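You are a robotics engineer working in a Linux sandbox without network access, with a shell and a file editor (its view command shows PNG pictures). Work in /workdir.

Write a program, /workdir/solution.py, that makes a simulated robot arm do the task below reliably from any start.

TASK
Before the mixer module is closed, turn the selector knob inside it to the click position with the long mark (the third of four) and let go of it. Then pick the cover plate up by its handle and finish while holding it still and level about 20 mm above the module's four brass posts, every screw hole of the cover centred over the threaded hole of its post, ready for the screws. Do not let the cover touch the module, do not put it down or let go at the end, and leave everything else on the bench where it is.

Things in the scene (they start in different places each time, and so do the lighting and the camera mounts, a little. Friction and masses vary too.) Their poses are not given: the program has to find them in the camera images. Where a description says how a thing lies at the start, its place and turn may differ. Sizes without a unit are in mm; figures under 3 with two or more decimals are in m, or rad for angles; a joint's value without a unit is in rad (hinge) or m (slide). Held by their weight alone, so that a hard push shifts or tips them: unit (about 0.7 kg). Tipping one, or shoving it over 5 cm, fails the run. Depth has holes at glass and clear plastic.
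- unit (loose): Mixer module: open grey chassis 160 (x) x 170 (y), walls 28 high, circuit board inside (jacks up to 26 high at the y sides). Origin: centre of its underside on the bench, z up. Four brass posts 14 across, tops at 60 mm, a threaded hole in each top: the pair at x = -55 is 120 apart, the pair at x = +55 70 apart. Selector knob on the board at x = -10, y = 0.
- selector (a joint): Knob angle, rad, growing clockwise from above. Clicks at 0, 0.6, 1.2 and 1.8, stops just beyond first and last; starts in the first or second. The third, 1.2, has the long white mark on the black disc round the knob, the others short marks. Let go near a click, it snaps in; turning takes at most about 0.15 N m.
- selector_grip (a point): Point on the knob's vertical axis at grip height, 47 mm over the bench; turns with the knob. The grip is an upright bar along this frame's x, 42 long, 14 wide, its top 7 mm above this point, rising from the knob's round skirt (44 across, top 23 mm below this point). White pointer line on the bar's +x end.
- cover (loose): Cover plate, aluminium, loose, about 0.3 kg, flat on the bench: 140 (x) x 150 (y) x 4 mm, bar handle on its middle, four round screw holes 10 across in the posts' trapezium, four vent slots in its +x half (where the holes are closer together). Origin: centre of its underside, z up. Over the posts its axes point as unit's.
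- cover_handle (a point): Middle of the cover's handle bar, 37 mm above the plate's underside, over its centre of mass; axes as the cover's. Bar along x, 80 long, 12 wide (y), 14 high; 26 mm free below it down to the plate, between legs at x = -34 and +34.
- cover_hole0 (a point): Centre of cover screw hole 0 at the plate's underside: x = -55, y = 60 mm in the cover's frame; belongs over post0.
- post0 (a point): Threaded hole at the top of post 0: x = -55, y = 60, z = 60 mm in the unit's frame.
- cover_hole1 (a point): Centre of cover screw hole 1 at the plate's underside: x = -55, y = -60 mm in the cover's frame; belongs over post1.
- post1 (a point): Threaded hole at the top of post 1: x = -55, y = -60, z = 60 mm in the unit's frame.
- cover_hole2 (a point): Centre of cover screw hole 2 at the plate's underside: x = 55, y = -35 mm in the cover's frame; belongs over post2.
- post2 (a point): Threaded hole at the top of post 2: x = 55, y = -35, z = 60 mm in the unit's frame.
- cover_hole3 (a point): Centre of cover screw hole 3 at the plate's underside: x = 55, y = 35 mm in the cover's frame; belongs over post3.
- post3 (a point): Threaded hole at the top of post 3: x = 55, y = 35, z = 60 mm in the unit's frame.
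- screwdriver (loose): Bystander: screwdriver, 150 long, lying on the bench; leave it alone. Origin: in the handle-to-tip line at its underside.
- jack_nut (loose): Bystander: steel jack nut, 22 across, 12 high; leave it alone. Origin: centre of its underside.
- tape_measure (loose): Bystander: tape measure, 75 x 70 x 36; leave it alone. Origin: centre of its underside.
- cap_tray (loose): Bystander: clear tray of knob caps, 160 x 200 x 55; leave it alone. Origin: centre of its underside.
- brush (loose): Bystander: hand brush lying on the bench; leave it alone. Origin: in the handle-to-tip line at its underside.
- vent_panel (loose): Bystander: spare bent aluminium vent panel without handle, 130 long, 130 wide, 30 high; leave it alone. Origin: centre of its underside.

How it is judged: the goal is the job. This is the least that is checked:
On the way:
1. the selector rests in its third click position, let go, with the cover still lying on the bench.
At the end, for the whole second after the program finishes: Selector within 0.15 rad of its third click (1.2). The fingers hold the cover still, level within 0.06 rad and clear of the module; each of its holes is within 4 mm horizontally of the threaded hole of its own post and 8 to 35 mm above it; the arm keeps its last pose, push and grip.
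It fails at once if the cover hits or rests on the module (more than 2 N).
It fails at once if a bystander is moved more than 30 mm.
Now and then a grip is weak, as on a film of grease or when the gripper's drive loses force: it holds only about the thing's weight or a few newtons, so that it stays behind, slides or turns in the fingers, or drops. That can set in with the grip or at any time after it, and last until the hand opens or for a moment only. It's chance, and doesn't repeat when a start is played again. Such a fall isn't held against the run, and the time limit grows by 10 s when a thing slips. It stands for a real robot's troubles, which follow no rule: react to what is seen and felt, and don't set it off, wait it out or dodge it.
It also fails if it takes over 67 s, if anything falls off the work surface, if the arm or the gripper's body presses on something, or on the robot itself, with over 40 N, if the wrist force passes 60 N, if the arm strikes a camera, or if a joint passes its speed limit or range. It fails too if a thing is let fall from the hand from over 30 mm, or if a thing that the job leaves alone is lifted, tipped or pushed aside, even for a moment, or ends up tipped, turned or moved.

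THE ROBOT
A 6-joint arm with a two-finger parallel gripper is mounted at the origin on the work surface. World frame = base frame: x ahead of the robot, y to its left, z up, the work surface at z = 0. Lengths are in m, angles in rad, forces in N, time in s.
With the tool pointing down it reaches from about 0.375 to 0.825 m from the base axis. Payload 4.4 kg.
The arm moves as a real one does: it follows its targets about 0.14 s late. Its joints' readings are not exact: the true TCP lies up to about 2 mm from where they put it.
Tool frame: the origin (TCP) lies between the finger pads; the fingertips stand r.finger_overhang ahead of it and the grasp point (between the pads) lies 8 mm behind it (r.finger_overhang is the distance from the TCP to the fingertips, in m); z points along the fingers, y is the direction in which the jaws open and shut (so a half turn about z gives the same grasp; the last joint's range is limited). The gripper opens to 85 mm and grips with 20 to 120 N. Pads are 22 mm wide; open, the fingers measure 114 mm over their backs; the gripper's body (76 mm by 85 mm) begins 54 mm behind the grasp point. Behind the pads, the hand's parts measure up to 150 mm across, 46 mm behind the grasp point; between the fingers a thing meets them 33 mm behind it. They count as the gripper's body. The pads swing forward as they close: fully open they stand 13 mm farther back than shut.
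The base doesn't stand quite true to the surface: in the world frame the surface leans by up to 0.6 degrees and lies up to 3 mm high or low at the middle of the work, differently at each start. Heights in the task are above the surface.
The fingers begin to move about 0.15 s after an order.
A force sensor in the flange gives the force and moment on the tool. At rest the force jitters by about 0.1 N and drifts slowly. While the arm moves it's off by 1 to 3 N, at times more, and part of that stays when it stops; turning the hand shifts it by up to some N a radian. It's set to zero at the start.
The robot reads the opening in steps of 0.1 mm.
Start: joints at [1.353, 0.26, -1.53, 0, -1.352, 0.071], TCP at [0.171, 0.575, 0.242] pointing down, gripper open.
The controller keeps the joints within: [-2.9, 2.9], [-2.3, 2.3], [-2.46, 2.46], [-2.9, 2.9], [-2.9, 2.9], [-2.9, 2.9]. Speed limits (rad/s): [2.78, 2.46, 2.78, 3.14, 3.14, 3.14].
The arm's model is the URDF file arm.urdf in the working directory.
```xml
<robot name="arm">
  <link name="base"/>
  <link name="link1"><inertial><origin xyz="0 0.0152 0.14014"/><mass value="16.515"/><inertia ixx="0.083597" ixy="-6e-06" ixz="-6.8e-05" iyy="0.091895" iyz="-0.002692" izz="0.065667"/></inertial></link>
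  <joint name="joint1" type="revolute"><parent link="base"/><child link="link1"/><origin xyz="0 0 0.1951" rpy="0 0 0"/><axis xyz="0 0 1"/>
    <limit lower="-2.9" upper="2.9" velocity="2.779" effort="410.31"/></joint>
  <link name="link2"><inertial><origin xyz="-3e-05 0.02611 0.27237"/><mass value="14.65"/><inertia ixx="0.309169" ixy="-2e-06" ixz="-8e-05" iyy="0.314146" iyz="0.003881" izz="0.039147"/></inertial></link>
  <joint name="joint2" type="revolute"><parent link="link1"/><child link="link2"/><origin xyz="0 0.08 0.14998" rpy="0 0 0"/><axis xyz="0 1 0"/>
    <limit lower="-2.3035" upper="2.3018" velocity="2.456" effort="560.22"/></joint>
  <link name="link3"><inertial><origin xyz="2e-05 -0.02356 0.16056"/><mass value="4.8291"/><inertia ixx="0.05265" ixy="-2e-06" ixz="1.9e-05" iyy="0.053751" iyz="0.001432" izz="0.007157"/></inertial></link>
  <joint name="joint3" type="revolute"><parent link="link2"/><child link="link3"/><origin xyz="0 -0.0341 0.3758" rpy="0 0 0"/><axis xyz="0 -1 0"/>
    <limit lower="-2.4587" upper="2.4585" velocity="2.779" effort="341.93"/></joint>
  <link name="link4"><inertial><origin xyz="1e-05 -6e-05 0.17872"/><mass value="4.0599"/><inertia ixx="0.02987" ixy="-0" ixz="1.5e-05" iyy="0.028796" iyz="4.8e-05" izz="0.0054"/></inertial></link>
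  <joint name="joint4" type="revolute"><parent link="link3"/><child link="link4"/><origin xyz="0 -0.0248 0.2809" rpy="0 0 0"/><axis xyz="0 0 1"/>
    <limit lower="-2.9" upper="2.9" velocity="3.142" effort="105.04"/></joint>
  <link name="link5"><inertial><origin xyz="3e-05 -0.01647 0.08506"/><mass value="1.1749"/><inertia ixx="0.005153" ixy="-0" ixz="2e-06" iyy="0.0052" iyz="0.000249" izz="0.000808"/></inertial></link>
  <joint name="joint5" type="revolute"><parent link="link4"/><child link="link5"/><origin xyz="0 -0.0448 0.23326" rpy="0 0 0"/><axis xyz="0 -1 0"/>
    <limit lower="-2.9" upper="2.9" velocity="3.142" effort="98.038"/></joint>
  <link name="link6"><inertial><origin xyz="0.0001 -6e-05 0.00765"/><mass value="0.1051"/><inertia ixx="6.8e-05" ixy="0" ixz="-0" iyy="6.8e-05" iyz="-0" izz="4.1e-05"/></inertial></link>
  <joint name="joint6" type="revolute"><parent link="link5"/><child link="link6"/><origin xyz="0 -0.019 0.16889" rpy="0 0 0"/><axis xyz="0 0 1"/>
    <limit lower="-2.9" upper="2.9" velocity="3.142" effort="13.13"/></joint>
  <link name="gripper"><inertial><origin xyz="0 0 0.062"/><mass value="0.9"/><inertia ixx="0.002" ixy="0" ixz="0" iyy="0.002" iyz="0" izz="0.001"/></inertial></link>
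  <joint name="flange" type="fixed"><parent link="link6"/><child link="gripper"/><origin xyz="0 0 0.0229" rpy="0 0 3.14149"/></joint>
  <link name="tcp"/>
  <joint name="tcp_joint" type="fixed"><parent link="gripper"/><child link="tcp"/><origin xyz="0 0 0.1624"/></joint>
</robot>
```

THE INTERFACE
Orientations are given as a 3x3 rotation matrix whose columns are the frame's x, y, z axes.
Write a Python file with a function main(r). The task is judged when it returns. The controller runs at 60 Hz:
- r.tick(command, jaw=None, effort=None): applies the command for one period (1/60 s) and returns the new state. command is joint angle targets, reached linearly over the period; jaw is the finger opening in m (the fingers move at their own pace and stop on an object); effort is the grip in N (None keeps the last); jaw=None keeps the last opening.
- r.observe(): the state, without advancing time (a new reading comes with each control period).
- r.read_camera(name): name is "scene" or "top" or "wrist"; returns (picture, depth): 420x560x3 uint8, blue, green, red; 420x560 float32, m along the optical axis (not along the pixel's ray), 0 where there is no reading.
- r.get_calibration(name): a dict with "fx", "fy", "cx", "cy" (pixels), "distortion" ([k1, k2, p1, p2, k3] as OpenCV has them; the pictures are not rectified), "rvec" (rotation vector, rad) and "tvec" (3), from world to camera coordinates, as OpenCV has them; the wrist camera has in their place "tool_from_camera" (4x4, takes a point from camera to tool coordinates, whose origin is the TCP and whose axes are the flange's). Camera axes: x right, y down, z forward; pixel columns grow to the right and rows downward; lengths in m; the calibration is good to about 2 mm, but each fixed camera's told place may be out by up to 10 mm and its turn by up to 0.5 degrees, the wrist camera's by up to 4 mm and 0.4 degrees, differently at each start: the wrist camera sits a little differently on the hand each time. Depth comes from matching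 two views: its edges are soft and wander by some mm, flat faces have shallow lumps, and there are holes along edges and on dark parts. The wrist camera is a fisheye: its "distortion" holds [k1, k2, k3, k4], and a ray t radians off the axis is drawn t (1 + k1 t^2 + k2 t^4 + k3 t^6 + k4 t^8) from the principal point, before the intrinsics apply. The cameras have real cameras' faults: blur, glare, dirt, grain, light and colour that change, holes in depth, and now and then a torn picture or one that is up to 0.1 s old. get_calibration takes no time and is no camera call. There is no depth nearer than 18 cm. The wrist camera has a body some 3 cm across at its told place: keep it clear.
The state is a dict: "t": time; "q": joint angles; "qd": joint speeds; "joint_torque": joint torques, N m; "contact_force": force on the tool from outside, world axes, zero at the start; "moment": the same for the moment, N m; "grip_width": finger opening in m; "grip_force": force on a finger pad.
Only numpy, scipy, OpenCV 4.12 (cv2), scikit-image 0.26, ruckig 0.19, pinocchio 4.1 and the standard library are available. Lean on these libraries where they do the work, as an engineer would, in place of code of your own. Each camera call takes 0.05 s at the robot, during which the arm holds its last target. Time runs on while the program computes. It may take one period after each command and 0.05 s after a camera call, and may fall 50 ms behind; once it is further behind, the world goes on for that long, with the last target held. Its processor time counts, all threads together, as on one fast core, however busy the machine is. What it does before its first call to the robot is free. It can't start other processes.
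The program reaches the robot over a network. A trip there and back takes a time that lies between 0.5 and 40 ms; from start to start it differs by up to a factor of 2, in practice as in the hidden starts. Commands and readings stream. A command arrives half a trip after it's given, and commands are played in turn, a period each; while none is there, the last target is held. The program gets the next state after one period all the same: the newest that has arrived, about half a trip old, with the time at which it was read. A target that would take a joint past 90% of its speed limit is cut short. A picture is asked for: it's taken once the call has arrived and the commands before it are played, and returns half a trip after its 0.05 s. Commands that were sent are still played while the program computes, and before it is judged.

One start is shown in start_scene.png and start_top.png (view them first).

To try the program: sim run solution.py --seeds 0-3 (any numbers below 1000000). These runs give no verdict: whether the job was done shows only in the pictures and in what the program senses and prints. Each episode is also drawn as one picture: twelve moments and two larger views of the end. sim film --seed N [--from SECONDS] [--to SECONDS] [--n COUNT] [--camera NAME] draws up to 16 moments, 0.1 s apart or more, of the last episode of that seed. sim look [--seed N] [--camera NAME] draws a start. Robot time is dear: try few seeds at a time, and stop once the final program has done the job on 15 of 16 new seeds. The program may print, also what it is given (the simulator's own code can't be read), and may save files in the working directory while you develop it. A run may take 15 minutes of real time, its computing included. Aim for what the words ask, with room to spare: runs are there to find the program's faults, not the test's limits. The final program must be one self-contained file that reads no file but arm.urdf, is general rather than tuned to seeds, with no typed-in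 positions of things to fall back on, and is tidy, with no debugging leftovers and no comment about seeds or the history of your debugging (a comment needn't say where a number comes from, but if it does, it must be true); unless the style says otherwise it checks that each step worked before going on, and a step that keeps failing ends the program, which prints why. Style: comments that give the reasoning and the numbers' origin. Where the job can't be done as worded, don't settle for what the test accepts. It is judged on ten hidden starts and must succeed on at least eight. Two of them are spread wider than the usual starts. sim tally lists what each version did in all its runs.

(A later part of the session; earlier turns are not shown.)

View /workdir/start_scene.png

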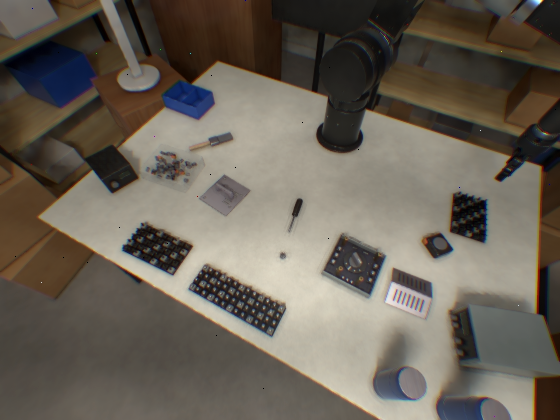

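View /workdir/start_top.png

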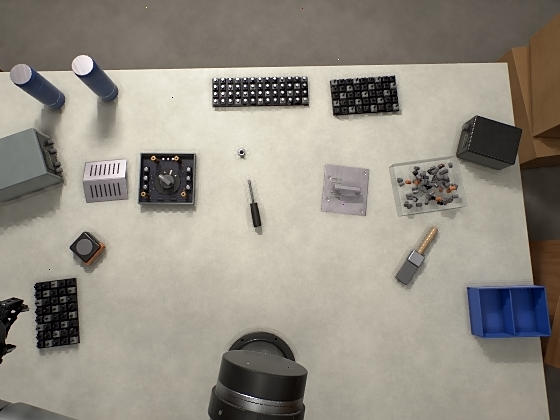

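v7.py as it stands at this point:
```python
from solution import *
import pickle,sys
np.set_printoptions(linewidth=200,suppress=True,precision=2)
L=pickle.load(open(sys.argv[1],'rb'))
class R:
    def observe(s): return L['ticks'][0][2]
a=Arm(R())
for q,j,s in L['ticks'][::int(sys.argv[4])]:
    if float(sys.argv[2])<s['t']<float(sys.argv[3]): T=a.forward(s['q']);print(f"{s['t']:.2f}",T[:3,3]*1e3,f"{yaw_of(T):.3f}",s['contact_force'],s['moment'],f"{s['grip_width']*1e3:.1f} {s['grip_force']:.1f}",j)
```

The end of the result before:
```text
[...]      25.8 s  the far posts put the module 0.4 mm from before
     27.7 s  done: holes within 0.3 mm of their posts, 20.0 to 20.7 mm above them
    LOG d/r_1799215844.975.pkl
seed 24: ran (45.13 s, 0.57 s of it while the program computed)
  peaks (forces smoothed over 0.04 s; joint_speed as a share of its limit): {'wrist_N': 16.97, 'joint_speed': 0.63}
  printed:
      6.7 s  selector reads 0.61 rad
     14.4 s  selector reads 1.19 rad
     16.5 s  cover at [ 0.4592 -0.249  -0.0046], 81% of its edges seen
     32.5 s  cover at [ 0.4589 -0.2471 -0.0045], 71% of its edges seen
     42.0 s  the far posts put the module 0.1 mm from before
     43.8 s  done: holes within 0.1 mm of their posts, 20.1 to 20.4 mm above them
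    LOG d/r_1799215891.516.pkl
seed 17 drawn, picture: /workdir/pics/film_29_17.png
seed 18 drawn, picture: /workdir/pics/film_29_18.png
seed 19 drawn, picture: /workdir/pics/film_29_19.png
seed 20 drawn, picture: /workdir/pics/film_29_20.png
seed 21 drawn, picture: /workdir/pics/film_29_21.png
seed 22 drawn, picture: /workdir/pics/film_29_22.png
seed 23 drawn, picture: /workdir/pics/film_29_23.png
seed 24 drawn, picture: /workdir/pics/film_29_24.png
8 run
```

```bash
cd /workdir; grep -A16 "^seed 19\|^seed 22" runs.log | grep "held\|seed\|clean"; python3 v7.py d/r_1799215823.451.pkl 20.5 25 6;  python3 v7.py d/r_1799215864.693.pkl 21 29 8; echo; python3 v7.py d/r_1799215844.975.pkl 8.5 13 8; python3 v7.py d/r_1799215743.783.pkl 27.5 32 8
```

View /workdir/pics/film_29_22.png

```text
seed 19: ran (39.51 s, 0.54 s of it while the program computed)
     21.9 s  held [ 0.3 -0.6 42.3  7.9  1.  -4.2] 15 N 0.0116 [ 0.5 -1.1 -2.1]
     22.0 s  the cover did not come up cleanly
     22.2 s  held [ 0.3 -0.6 42.4  9.   1.7 -4.3] 16 N 0.0116 [ 1.1 -0.7  0.7]
     31.5 s  held [ 1.9 -0.8 27.4 10.   8.2 -5.3] 59 N 0.0109 [ 0.6 -0.9 -3.4]
     32.8 s  held [ 1.7 -0.8 27.5 12.2  7.  -5.6] 59 N 0.0109 [ 0.5 -0.8 -3.4]
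     36.2 s  held [ 1.9 -0.6 27.1  6.3 -3.8 -3. ] 59 N 0.0109 [-1.2 -0.5 -3.3]
     37.9 s  held [ 2.  -0.5 27.4  5.5  4.6 -2.5] 59 N 0.0109 [-0.9 -0.8 -2.8]
     38.1 s  held [ 2.  -0.5 27.3  5.7  4.5 -2.6] 59 N 0.0109 [-1.1 -1.1 -2.9]
seed 22: ran (43.28 s, 0.56 s of it while the program computed)
     21.6 s  held [ 0.6 -0.1 27.4 -0.2 -3.8  1.9] 22 N 0.0116 [-0.4  1.6 -2.2]
     23.3 s  held [  0.1  -0.2  34.7   4.5 -12.6   2.1] 122 N 0.0092 [-0.3  1.6 -3.5]
     23.4 s  the cover did not come up cleanly
     24.9 s  held [  0.4  -0.3  34.8   6.8 -10.4   3.2] 122 N 0.0092 [-0.5  1.6 -3.3]
     34.7 s  held [-0.2 -0.2 28.8 -1.7 -2.6  1.3] 58 N 0.0109 [-0.3  1.4 -3.7]
     36.6 s  held [-0.4 -0.1 29.  -0.2 -2.7  2.1] 58 N 0.0109 [-0.3  1.5 -3.5]
     40.1 s  held [-0.1 -0.4 29.  10.8 -1.3  1.8] 58 N 0.0109 [ 2.5  0.4 -3.3]
     41.7 s  held [ 0.1 -0.4 29.  10.5  4.2 -0.3] 58 N 0.0109 [ 2.9 -0.2 -2.8]
seed 19 drawn, picture: /workdir/pics/film_29_19.png
seed 20 drawn, picture: /workdir/pics/film_29_20.png
seed 21 drawn, picture: /workdir/pics/film_29_21.png
seed 22 drawn, picture: /workdir/pics/film_29_22.png
seed 23 drawn, picture: /workdir/pics/film_29_23.png
seed 24 drawn, picture: /workdir/pics/film_29_24.png
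20.57 [576.46  74.13  28.75] 0.082 [ 2.56  1.88 16.95] [ 0.5  -0.35  0.02] 11.0 60.4 0
20.67 [576.46  74.14  28.75] 0.082 [ 2.69  1.53 16.58] [ 0.43 -0.35  0.01] 11.0 60.4 None
20.77 [576.3   74.11  28.61] 0.082 [ 0.64 -1.03 -2.75] [ 0.01  0.02 -0.  ] 11.6 28.1 None
20.87 [576.32  74.11  28.64] 0.082 [ 0.94 -0.84 -1.21] [ 0.02 -0.01  0.01] 11.8 15.8 None
20.97 [576.32  74.11  28.64] 0.082 [ 1.01 -0.87 -1.54] [ 0.02 -0.01  0.01] 11.8 15.5 None
21.07 [576.18  74.08  29.43] 0.082 [ 1.84 -0.58 -1.81] [ 0.05 -0.09  0.01] 11.8 15.2 None
21.17 [575.05  73.87  32.78] 0.082 [ 0.86 -0.42 -1.97] [0.07 0.01 0.01] 11.8 13.6 None
21.27 [575.54  73.98  37.48] 0.082 [ 0.32 -0.78 -1.64] [-0.04  0.02  0.02] 11.8 11.6 None
21.37 [576.22  74.12  40.95] 0.082 [ 0.74 -1.33 -1.4 ] [-0.04  0.02  0.01] 11.7 14.0 None
21.47 [576.27  74.14  41.83] 0.082 [ 0.95 -1.07 -2.13] [ 0.03 -0.01  0.  ] 11.6 15.1 None
21.57 [577.01  74.28  42.51] 0.082 [ 0.26 -1.11 -1.84] [-0.    0.05  0.01] 11.6 15.1 None
21.67 [578.03  74.5   43.24] 0.082 [ 0.4  -0.99 -1.79] [-0.    0.03  0.01] 11.6 15.1 None
21.77 [578.37  74.57  43.51] 0.082 [ 0.39 -1.19 -2.02] [-0.01  0.04  0.01] 11.6 15.1 None
21.99 [578.38  74.55  43.53] 0.082 [ 0.43 -1.13 -1.8 ] [-0.01  0.    0.01] 11.6 15.1 None
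22.09 [578.38  74.56  43.53] 0.082 [ 0.61 -1.   -2.06] [-0.02 -0.    0.02] 11.6 15.1 None
22.24 [578.17  74.52  43.09] 0.082 [ 0.96 -0.08  0.95] [ 0.16 -0.05  0.02] 11.6 15.7 None
22.34 [577.84  74.45  42.45] 0.082 [ 0.9  -0.25  0.94] [ 0.16 -0.06  0.01] 11.6 16.1 None
22.44 [577.21  74.33  42.2 ] 0.083 [ 1.15 -0.94  0.14] [ 0.04 -0.11  0.01] 11.6 16.0 None
22.54 [576.52  74.59  42.59] 0.085 [ 1.03 -1.09 -1.71] [-0.05 -0.05  0.03] 11.6 15.6 None
22.64 [575.53  75.39  43.21] 0.087 [ 1.   -0.8  -1.81] [-0.02 -0.05  0.01] 11.6 15.3 None
22.74 [575.2   75.14  45.36] 0.088 [ 1.16 -0.19 -2.02] [0.03 0.02 0.  ] 11.6 14.2 None
22.84 [576.24  74.33  49.15] 0.088 [ 0.72 -0.28 -1.63] [0.02 0.04 0.  ] 11.4 15.1 None
22.94 [577.59  73.84  52.39] 0.087 [ 0.53 -0.5  -1.46] [0.03 0.04 0.  ] 11.2 15.1 None
23.04 [578.06  73.69  53.54] 0.087 [ 0.66 -0.6  -3.5 ] [-0.02 -0.    0.  ] 10.8 21.0 None
23.14 [578.03  73.63  53.53] 0.087 [ 0.6  -0.72 -3.28] [-0.02  0.01  0.01] 10.8 21.0 None
23.24 [578.03  73.6   53.55] 0.087 [ 0.95 -0.29 -0.21] [ 0.08 -0.03  0.01] 10.8 21.1 None
23.34 [578.03  73.59  53.55] 0.087 [ 0.46  0.01 -0.55] [ 0.11 -0.02  0.01] 10.8 21.1 None
23.44 [578.04  73.57  53.55] 0.087 [ 0.54 -0.19 -0.24] [ 0.11 -0.    0.01] 10.8 21.1 None
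23.54 [578.04  73.54  53.54] 0.086 [ 0.5  -0.25 -0.32] [0.12 0.01 0.  ] 10.8 21.1 None
23.64 [578.04  73.53  53.54] 0.086 [ 0.54 -0.2  -0.47] [0.11 0.02 0.01] 10.8 21.1 None
23.74 [578.05  73.53  53.54] 0.086 [0.63 0.01 0.13] [ 0.11  0.01 -0.  ] 10.8 21.1 None
23.84 [577.86  73.49  53.17] 0.086 [0.92 0.03 1.81] [ 0.18 -0.06  0.01] 10.8 22.5 0.04
23.94 [577.83  73.48  53.14] 0.086 [ 0.41 -0.67 -1.53] [-0.01  0.01  0.01] 12.2 0.4 0.04
24.04 [577.85  73.48  53.15] 0.086 [ 0.2  -0.75 -0.46] [-0.01  0.    0.01] 26.6 0.0 0.04
24.14 [577.86  73.48  53.16] 0.086 [ 0.47 -0.84 -0.43] [-0.01 -0.    0.01] 39.6 0.0 0.04
24.24 [577.86  73.48  53.17] 0.086 [ 0.85 -0.93 -0.39] [-0.    0.    0.01] 40.0 0.0 0.04
24.34 [577.85  73.48  53.16] 0.086 [ 0.49 -0.84 -0.56] [-0.01  0.    0.01] 40.0 0.0 None
24.44 [577.86  73.48  53.16] 0.086 [ 0.53 -0.68 -0.53] [0.   0.   0.01] 40.0 0.0 None
24.54 [577.85  73.48  53.16] 0.086 [ 0.66 -0.91 -0.42] [-0.   -0.    0.01] 40.0 0.0 None
24.64 [576.6   73.26  53.25] 0.086 [ 0.99 -0.65 -0.93] [0.   0.01 0.  ] 40.0 0.0 None
24.74 [575.28  73.02  55.57] 0.087 [ 0.87 -1.03 -1.06] [-0.01 -0.01  0.01] 40.0 0.0 None
24.84 [576.11  73.22  62.07] 0.087 [ 0.61 -0.98 -0.62] [-0.02 -0.01  0.01] 40.0 0.0 None
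24.94 [577.7   73.54  70.84] 0.087 [ 0.48 -0.56 -0.19] [-0.   -0.01  0.01] 40.0 0.0 None
21.09 [564.7  220.4   26.73] 0.293 [-0.49  1.23 -4.38] [0.02 0.04 0.02] 11.0 58.4 None
21.23 [564.87 220.5   32.43] 0.293 [-0.39  1.94 -3.61] [0.04 0.01 0.04] 11.0 58.4 None
21.36 [565.84 220.95  36.77] 0.293 [-0.24  1.41 -3.04] [0.04 0.   0.04] 11.0 58.4 None
21.49 [565.69 220.88  37.29] 0.293 [-0.55  1.46 -3.65] [0.03 0.02 0.03] 11.0 58.4 None
21.73 [565.51 220.8   37.29] 0.293 [-0.15  1.65 -3.56] [0.02 0.02 0.04] 9.2 121.3 None
21.87 [565.49 220.79  37.28] 0.293 [-0.01  1.71 -3.82] [ 0.06 -0.02  0.04] 9.2 121.4 None
22.00 [563.79 219.99  37.85] 0.293 [-0.25  1.6  -4.26] [ 0.04 -0.    0.02] 9.2 121.4 None
22.13 [562.81 219.53  46.79] 0.293 [-0.86  1.42 -4.97] [0.   0.03 0.04] 9.2 121.4 None
22.27 [564.27 220.24  70.56] 0.293 [-0.77  1.56 -4.86] [0.03 0.03 0.03] 9.2 121.4 None
22.40 [567.29 221.68 101.18] 0.293 [ 0.11  1.74 -2.79] [0.03 0.   0.04] 9.2 121.5 None
22.53 [568.99 222.5  123.72] 0.293 [-0.64  1.07 -1.99] [0.03 0.01 0.03] 9.2 121.6 None
22.67 [568.26 222.16 130.84] 0.293 [ 0.15  1.6  -3.77] [0.02 0.01 0.02] 9.2 121.6 None
22.80 [567.4  221.16 131.04] 0.293 [-0.29  1.8  -3.68] [0.01 0.03 0.04] 9.2 121.6 None
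22.93 [567.09 221.01 130.64] 0.293 [-0.27  1.49 -3.57] [0.03 0.03 0.03] 9.2 121.6 None
23.07 [566.68 220.82 129.45] 0.293 [-0.16  1.69 -3.65] [0.03 0.   0.03] 9.2 121.6 None
23.20 [566.46 220.71 128.76] 0.293 [-0.44  1.56 -3.72] [0.04 0.02 0.04] 9.2 121.6 None
23.39 [566.45 220.72 128.73] 0.293 [-0.25  1.59 -3.55] [0.04 0.02 0.05] 9.2 121.6 None
23.52 [566.45 220.72 128.73] 0.293 [-0.53  1.56 -3.41] [0.03 0.01 0.04] 9.2 121.6 None
23.66 [566.49 220.73 127.43] 0.293 [-1.96  0.8  -2.77] [-0.03  0.18  0.05] 9.2 121.6 None
23.79 [571.26 222.99 117.91] 0.293 [ 0.25  1.63 -2.1 ] [ 0.07 -0.05  0.04] 9.2 121.6 None
23.93 [568.22 221.55  93.6 ] 0.293 [ 0.09  1.15 -2.61] [0.05 0.   0.02] 9.2 121.6 None
24.06 [564.36 219.72  68.7 ] 0.293 [-0.85  1.26 -3.49] [0.04 0.03 0.03] 9.2 121.6 None
24.19 [563.57 219.34  55.22] 0.295 [-0.97  1.12 -3.89] [0.04 0.05 0.04] 9.2 121.6 None
24.32 [564.9  219.97  53.67] 0.295 [-0.2   1.72 -3.32] [0.04 0.02 0.04] 9.2 121.6 None
24.46 [565.22 220.45  53.81] 0.295 [-0.81  1.78 -3.15] [0.05 0.03 0.03] 9.2 121.6 None
24.59 [565.68 221.1   55.1 ] 0.294 [-0.57  1.81 -3.44] [0.04 0.02 0.04] 9.2 121.6 None
24.73 [566.5  220.85  56.49] 0.293 [-0.59  1.76 -3.16] [0.02 0.02 0.05] 9.2 121.6 None
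24.86 [566.74 220.66  56.82] 0.292 [-0.53  1.67 -3.34] [0.03 0.04 0.05] 9.2 121.6 None
25.04 [566.41 220.54  56.57] 0.292 [-0.7   1.75 -3.01] [0.03 0.03 0.05] 9.2 121.6 None
25.18 [565.71 220.26  56.03] 0.292 [-0.63  1.55 -3.45] [0.03 0.04 0.04] 9.2 121.6 None
25.31 [566.92 220.96  56.03] 0.292 [-0.6   1.18 -3.31] [0.02 0.04 0.05] 9.2 121.6 None
25.44 [568.34 221.83  54.68] 0.292 [-0.59  2.01 -2.94] [0.04 0.02 0.05] 9.2 121.6 None
25.57 [568.   221.19  48.27] 0.291 [-0.01  1.82 -2.66] [ 0.05 -0.01  0.03] 9.2 121.6 None
25.71 [565.39 219.83  40.46] 0.290 [-0.52  1.16 -3.73] [0.03 0.04 0.03] 9.2 121.6 None
25.84 [564.68 219.54  38.08] 0.290 [-0.16  1.82 -3.05] [0.04 0.01 0.01] 9.2 121.6 None
25.98 [564.79 219.59  38.09] 0.290 [-0.08  1.62 -2.88] [0.04 0.01 0.03] 9.2 121.6 None
26.11 [564.79 219.59  38.08] 0.290 [-0.11  1.74 -2.99] [ 0.05 -0.    0.02] 9.2 121.6 None
26.24 [564.79 219.59  38.08] 0.290 [-0.25  1.54 -2.73] [0.04 0.01 0.03] 9.2 121.6 None
26.38 [564.89 219.65  38.09] 0.290 [-0.15  1.77 -2.97] [0.04 0.   0.03] 9.2 121.6 None
26.51 [565.16 219.77  38.08] 0.290 [-0.27  1.69 -2.92] [0.05 0.01 0.04] 9.2 121.6 None
26.64 [565.57 219.96  38.09] 0.290 [-0.1   1.57 -2.92] [0.04 0.01 0.02] 9.2 121.6 None
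26.77 [566.   220.15  38.09] 0.290 [-0.29  1.68 -3.02] [0.03 0.01 0.03] 9.2 121.6 None
26.91 [566.44 220.36  38.09] 0.290 [-0.54  1.62 -2.87] [0.04 0.01 0.04] 9.2 121.6 None
27.04 [566.89 220.57  38.1 ] 0.290 [-0.53  1.45 -3.4 ] [0.02 0.03 0.03] 9.2 121.6 None
27.18 [567.34 220.77  38.1 ] 0.290 [-0.66  1.55 -3.23] [0.03 0.03 0.04] 9.2 121.6 None
27.31 [567.68 220.92  37.97] 0.290 [-0.67  1.45 -3.25] [0.02 0.03 0.04] 9.2 121.6 None
27.44 [567.24 220.73  36.47] 0.290 [-0.51  1.51 -3.26] [0.02 0.02 0.05] 9.2 121.6 None
27.57 [566.51 220.39  34.69] 0.290 [-0.31  1.42 -3.13] [0.02 0.02 0.03] 9.2 121.6 None
27.71 [566.28 220.27  34.14] 0.290 [-0.37  1.54 -3.12] [0.04 0.01 0.04] 9.2 121.6 0.04
27.84 [566.31 220.28  34.17] 0.290 [-0.01  1.57  0.48] [ 0.04 -0.01  0.03] 15.2 0.0 0.04
27.98 [566.3  220.28  34.16] 0.291 [-0.37  1.45  0.3 ] [0.03 0.   0.03] 35.0 0.0 0.04
28.11 [566.3  220.28  34.16] 0.291 [-0.23  1.34  0.3 ] [0.03 0.01 0.03] 40.0 0.0 0.04
28.24 [566.29 220.28  34.15] 0.291 [-0.34  1.5   0.29] [ 0.03 -0.01  0.04] 40.0 0.0 None
28.38 [566.31 220.28  34.16] 0.291 [-0.33  1.55  0.28] [0.03 0.   0.03] 40.0 0.0 None
28.51 [566.31 220.28  34.17] 0.291 [-0.37  1.43  0.05] [0.04 0.   0.03] 40.0 0.0 None
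28.64 [564.33 219.38  37.05] 0.291 [-0.46  1.45 -0.53] [0.01 0.02 0.02] 40.0 0.0 None
28.77 [563.62 219.06  46.12] 0.291 [-0.58  1.34 -0.41] [0.03 0.01 0.03] 40.0 0.0 None
28.91 [563.49 219.03  56.67] 0.291 [ 0.09  1.56 -0.  ] [ 0.02 -0.01  0.04] 40.0 0.0 None

8.51 [503.98  88.79  49.86] 0.636 [-0.17 -3.15  0.37] [0.03 0.01 0.06] 40.0 0.0 0
8.64 [503.95  88.78  49.84] 0.636 [-0.13 -2.9   0.13] [ 0.03 -0.    0.07] 38.6 0.0 0
8.78 [503.93  88.78  49.83] 0.636 [-0.15 -3.05  0.27] [ 0.03 -0.01  0.07] 19.2 0.0 0
8.91 [503.97  88.89  49.9 ] 0.636 [-2.52 -2.61 17.4 ] [0.14 0.48 0.09] 13.0 42.5 0
9.04 [503.98  88.89  49.91] 0.636 [-2.45 -2.92 17.2 ] [0.06 0.49 0.09] 13.0 42.5 None
9.18 [503.97  88.89  49.91] 0.633 [-2.51 -2.89 17.18] [0.02 0.48 0.14] 13.0 42.5 None
9.31 [503.97  88.88  49.9 ] 0.607 [-2.17 -3.84 17.36] [-0.04  0.48  0.18] 13.0 42.4 None
9.44 [503.98  88.88  49.91] 0.554 [-2.22 -4.78 15.49] [-0.2   0.36  0.17] 13.0 42.3 None
9.57 [503.99  88.88  49.91] 0.473 [-1.12 -5.5  17.21] [-0.3   0.13  0.16] 13.0 42.5 None
9.71 [504.    88.87  49.92] 0.373 [-1.32 -7.19 15.14] [-0.54  0.07  0.11] 13.0 42.2 None
9.84 [504.    88.87  49.91] 0.267 [-0.75 -8.9  14.88] [-0.82 -0.1   0.06] 13.0 42.1 None
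9.97 [504.01  88.87  49.91] 0.161 [-1.4  -9.12 15.77] [-0.83 -0.23  0.03] 13.0 42.3 None
10.11 [504.    88.85  49.91] 0.054 [ -0.65 -10.88  16.02] [-0.99 -0.21  0.08] 13.0 42.4 None
10.24 [504.01  88.85  49.92] -0.052 [ -1.04 -10.56  16.36] [-0.91 -0.2   0.16] 13.0 42.4 None
10.38 [504.02  88.86  49.92] -0.159 [ -2.42 -10.08  15.81] [-0.78 -0.21  0.12] 13.0 42.4 None
10.51 [504.01  88.86  49.92] -0.266 [ -2.95 -10.42  16.4 ] [-0.75 -0.18  0.06] 13.0 42.4 None
10.64 [503.99  88.85  49.91] -0.368 [ -3.35 -10.71  16.07] [-0.84 -0.17  0.01] 13.0 42.4 None
10.78 [504.    88.86  49.91] -0.452 [ -4.45 -10.89  16.32] [-0.86 -0.11 -0.06] 13.0 42.4 None
10.91 [503.99  88.85  49.91] -0.510 [ -5.01 -11.28  16.42] [-0.86 -0.03 -0.07] 13.0 42.4 None
11.04 [503.99  88.85  49.9 ] -0.540 [ -5.33 -11.67  16.73] [-0.98  0.04 -0.03] 13.0 42.4 None
11.18 [503.98  88.85  49.91] -0.549 [ -5.44 -11.37  16.71] [-0.91  0.04 -0.03] 13.0 42.4 None
11.31 [503.99  88.85  49.91] -0.551 [ -5.54 -11.53  16.73] [-0.93  0.05 -0.01] 13.0 42.4 None
11.44 [503.99  88.85  49.9 ] -0.551 [ -5.47 -11.66  16.82] [-0.93  0.04 -0.01] 13.0 42.4 0.04
11.57 [503.91  88.88  49.82] -0.551 [-5.15 -6.75  0.16] [ 0.04 -0.   -0.  ] 21.4 0.0 0.04
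11.71 [503.92  88.88  49.83] -0.552 [-4.95 -6.49  0.39] [ 0.04 -0.03  0.  ] 39.5 0.0 0.04
11.84 [503.92  88.89  49.84] -0.553 [-4.94 -6.57  0.2 ] [ 0.04 -0.03  0.01] 40.0 0.0 None
11.97 [503.69  88.83  49.45] -0.554 [-5.15 -6.65  0.28] [ 0.03 -0.03  0.  ] 40.0 0.0 None
12.11 [503.63  88.81  49.33] -0.554 [-4.79 -6.55  0.55] [ 0.04 -0.03  0.  ] 40.0 0.0 None
12.24 [503.24  88.7   49.51] -0.554 [-4.84 -6.34 -0.04] [ 0.04 -0.05  0.  ] 40.0 0.0 None
12.38 [500.15  87.88  53.73] -0.554 [-5.39 -6.38 -0.51] [ 0.01 -0.02  0.01] 40.0 0.0 None
12.51 [499.27  87.64  63.14] -0.554 [-5.39 -6.29 -0.18] [ 0.01 -0.01  0.02] 40.0 0.0 None
12.64 [501.49  88.23  74.41] -0.554 [-5.26 -7.13 -0.01] [ 0.02 -0.01  0.02] 40.0 0.0 None
12.78 [504.34  88.98  82.39] -0.554 [-5.26 -6.7   0.1 ] [ 0.02 -0.03  0.02] 40.0 0.0 None
12.91 [504.1   88.92  84.28] -0.554 [-5.13 -6.4  -0.56] [ 0.02 -0.    0.02] 40.0 0.0 None
27.61 [592.45 232.85  53.12] 2.251 [ 1.18 -2.06 -3.5 ] [ 0.   -0.01 -0.02] 10.9 58.4 None
27.74 [592.45 232.85  53.11] 2.250 [ 1.09 -2.18 -3.63] [ 0.   -0.02 -0.02] 10.9 58.4 None
27.88 [593.86 233.5   53.1 ] 2.251 [ 0.68 -2.36 -3.41] [-0.01  0.   -0.04] 10.9 58.4 None
28.01 [594.51 233.78  50.67] 2.250 [ 0.89 -2.33 -2.21] [-0.02 -0.02 -0.02] 10.9 58.4 None
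28.14 [592.83 232.98  42.94] 2.249 [ 0.79 -2.75 -3.1 ] [-0.01 -0.03 -0.03] 10.9 58.4 None
28.27 [591.14 232.2   36.1 ] 2.247 [ 0.9  -2.5  -3.37] [-0.03 -0.02 -0.02] 10.9 58.4 None
28.41 [591.22 231.53  34.67] 2.248 [ 1.18 -2.41 -2.96] [-0.01 -0.06 -0.03] 10.9 58.4 None
28.54 [591.31 231.64  34.73] 2.249 [ 1.01 -2.33 -2.98] [-0.01 -0.03 -0.03] 10.9 58.4 None
28.68 [591.07 232.35  34.75] 2.250 [ 1.46 -2.34 -3.03] [ 0.   -0.03 -0.02] 10.9 58.4 None
28.81 [590.99 232.61  34.77] 2.251 [ 1.2  -2.4  -3.09] [-0.   -0.03 -0.02] 10.9 58.4 None
28.94 [590.99 232.61  34.77] 2.251 [ 1.43 -2.47 -2.97] [-0.02 -0.02 -0.02] 10.9 58.4 None
29.07 [591.25 232.7   35.32] 2.251 [ 1.15 -2.43 -3.29] [-0.   -0.03  0.  ] 10.9 58.4 None
29.21 [591.64 232.86  36.17] 2.251 [ 0.95 -2.38 -3.4 ] [ 0.   -0.03 -0.01] 10.9 58.4 None
29.34 [592.34 233.2   36.25] 2.251 [ 1.12 -2.59 -3.6 ] [-0.01 -0.02 -0.02] 10.9 58.4 None
29.48 [592.65 233.33  36.24] 2.251 [ 0.85 -2.49 -3.82] [ 0.    0.   -0.02] 10.9 58.4 None
29.61 [593.06 233.52  36.25] 2.251 [ 1.15 -2.58 -3.59] [ 0.01 -0.   -0.02] 10.9 58.4 None
29.74 [593.45 233.72  36.23] 2.251 [ 1.04 -2.39 -3.55] [ 0.01 -0.01 -0.03] 10.9 58.4 None
29.88 [593.65 233.8   35.7 ] 2.251 [ 1.18 -2.43 -3.48] [ 0.01 -0.02 -0.02] 10.9 58.4 None
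30.01 [593.07 233.52  33.48] 2.251 [ 0.97 -2.27 -2.72] [-0.01 -0.02 -0.01] 10.9 58.4 None
30.14 [592.47 233.24  31.4 ] 2.251 [ 1.13 -2.25 -3.47] [-0.01 -0.02 -0.02] 10.9 58.4 None
30.27 [592.36 233.19  30.8 ] 2.251 [ 1.11 -2.35 -3.05] [-0.02 -0.02 -0.01] 10.9 58.4 None
30.41 [592.41 233.21  30.81] 2.251 [ 1.19 -2.35 -3.15] [-0.   -0.03 -0.02] 10.9 58.4 None
30.54 [592.26 233.15  30.68] 2.251 [ 1.2  -2.29 -3.31] [ 0.   -0.03 -0.01] 10.9 58.4 0.04
30.68 [591.62 232.84  30.2 ] 2.251 [ 1.08 -2.42  0.23] [-0.01 -0.01 -0.01] 26.7 0.0 0.04
30.81 [591.59 232.82  30.17] 2.251 [ 1.32 -2.36  0.38] [-0.   -0.02 -0.02] 40.0 0.0 0.04
30.94 [591.6  232.83  30.19] 2.251 [ 1.29 -2.3   0.54] [-0.01 -0.02 -0.01] 40.0 0.0 None
31.07 [591.6  232.83  30.19] 2.251 [ 1.29 -2.58  0.55] [-0.01 -0.02 -0.02] 40.0 0.0 None
31.21 [591.59 232.83  30.19] 2.251 [ 1.17 -2.44  0.32] [-0.01 -0.01 -0.01] 40.0 0.0 None
31.34 [591.33 232.71  31.28] 2.251 [ 1.43 -2.21  0.03] [-0.   -0.04 -0.01] 40.0 0.0 None
31.48 [589.55 231.9   37.81] 2.251 [ 1.33 -2.11 -0.31] [ 0.   -0.02 -0.02] 40.0 0.0 None
31.61 [589.13 231.7   47.9 ] 2.251 [ 1.08 -2.74 -0.44] [ 0.    0.01 -0.02] 40.0 0.0 None
31.74 [591.05 232.62  58.19] 2.252 [ 1.25 -2.    0.01] [ 0.01 -0.01 -0.01] 40.0 0.0 None
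31.88 [592.93 233.52  64.47] 2.252 [ 0.86 -2.51  0.29] [ 0.01 -0.02 -0.02] 40.0 0.0 None
```

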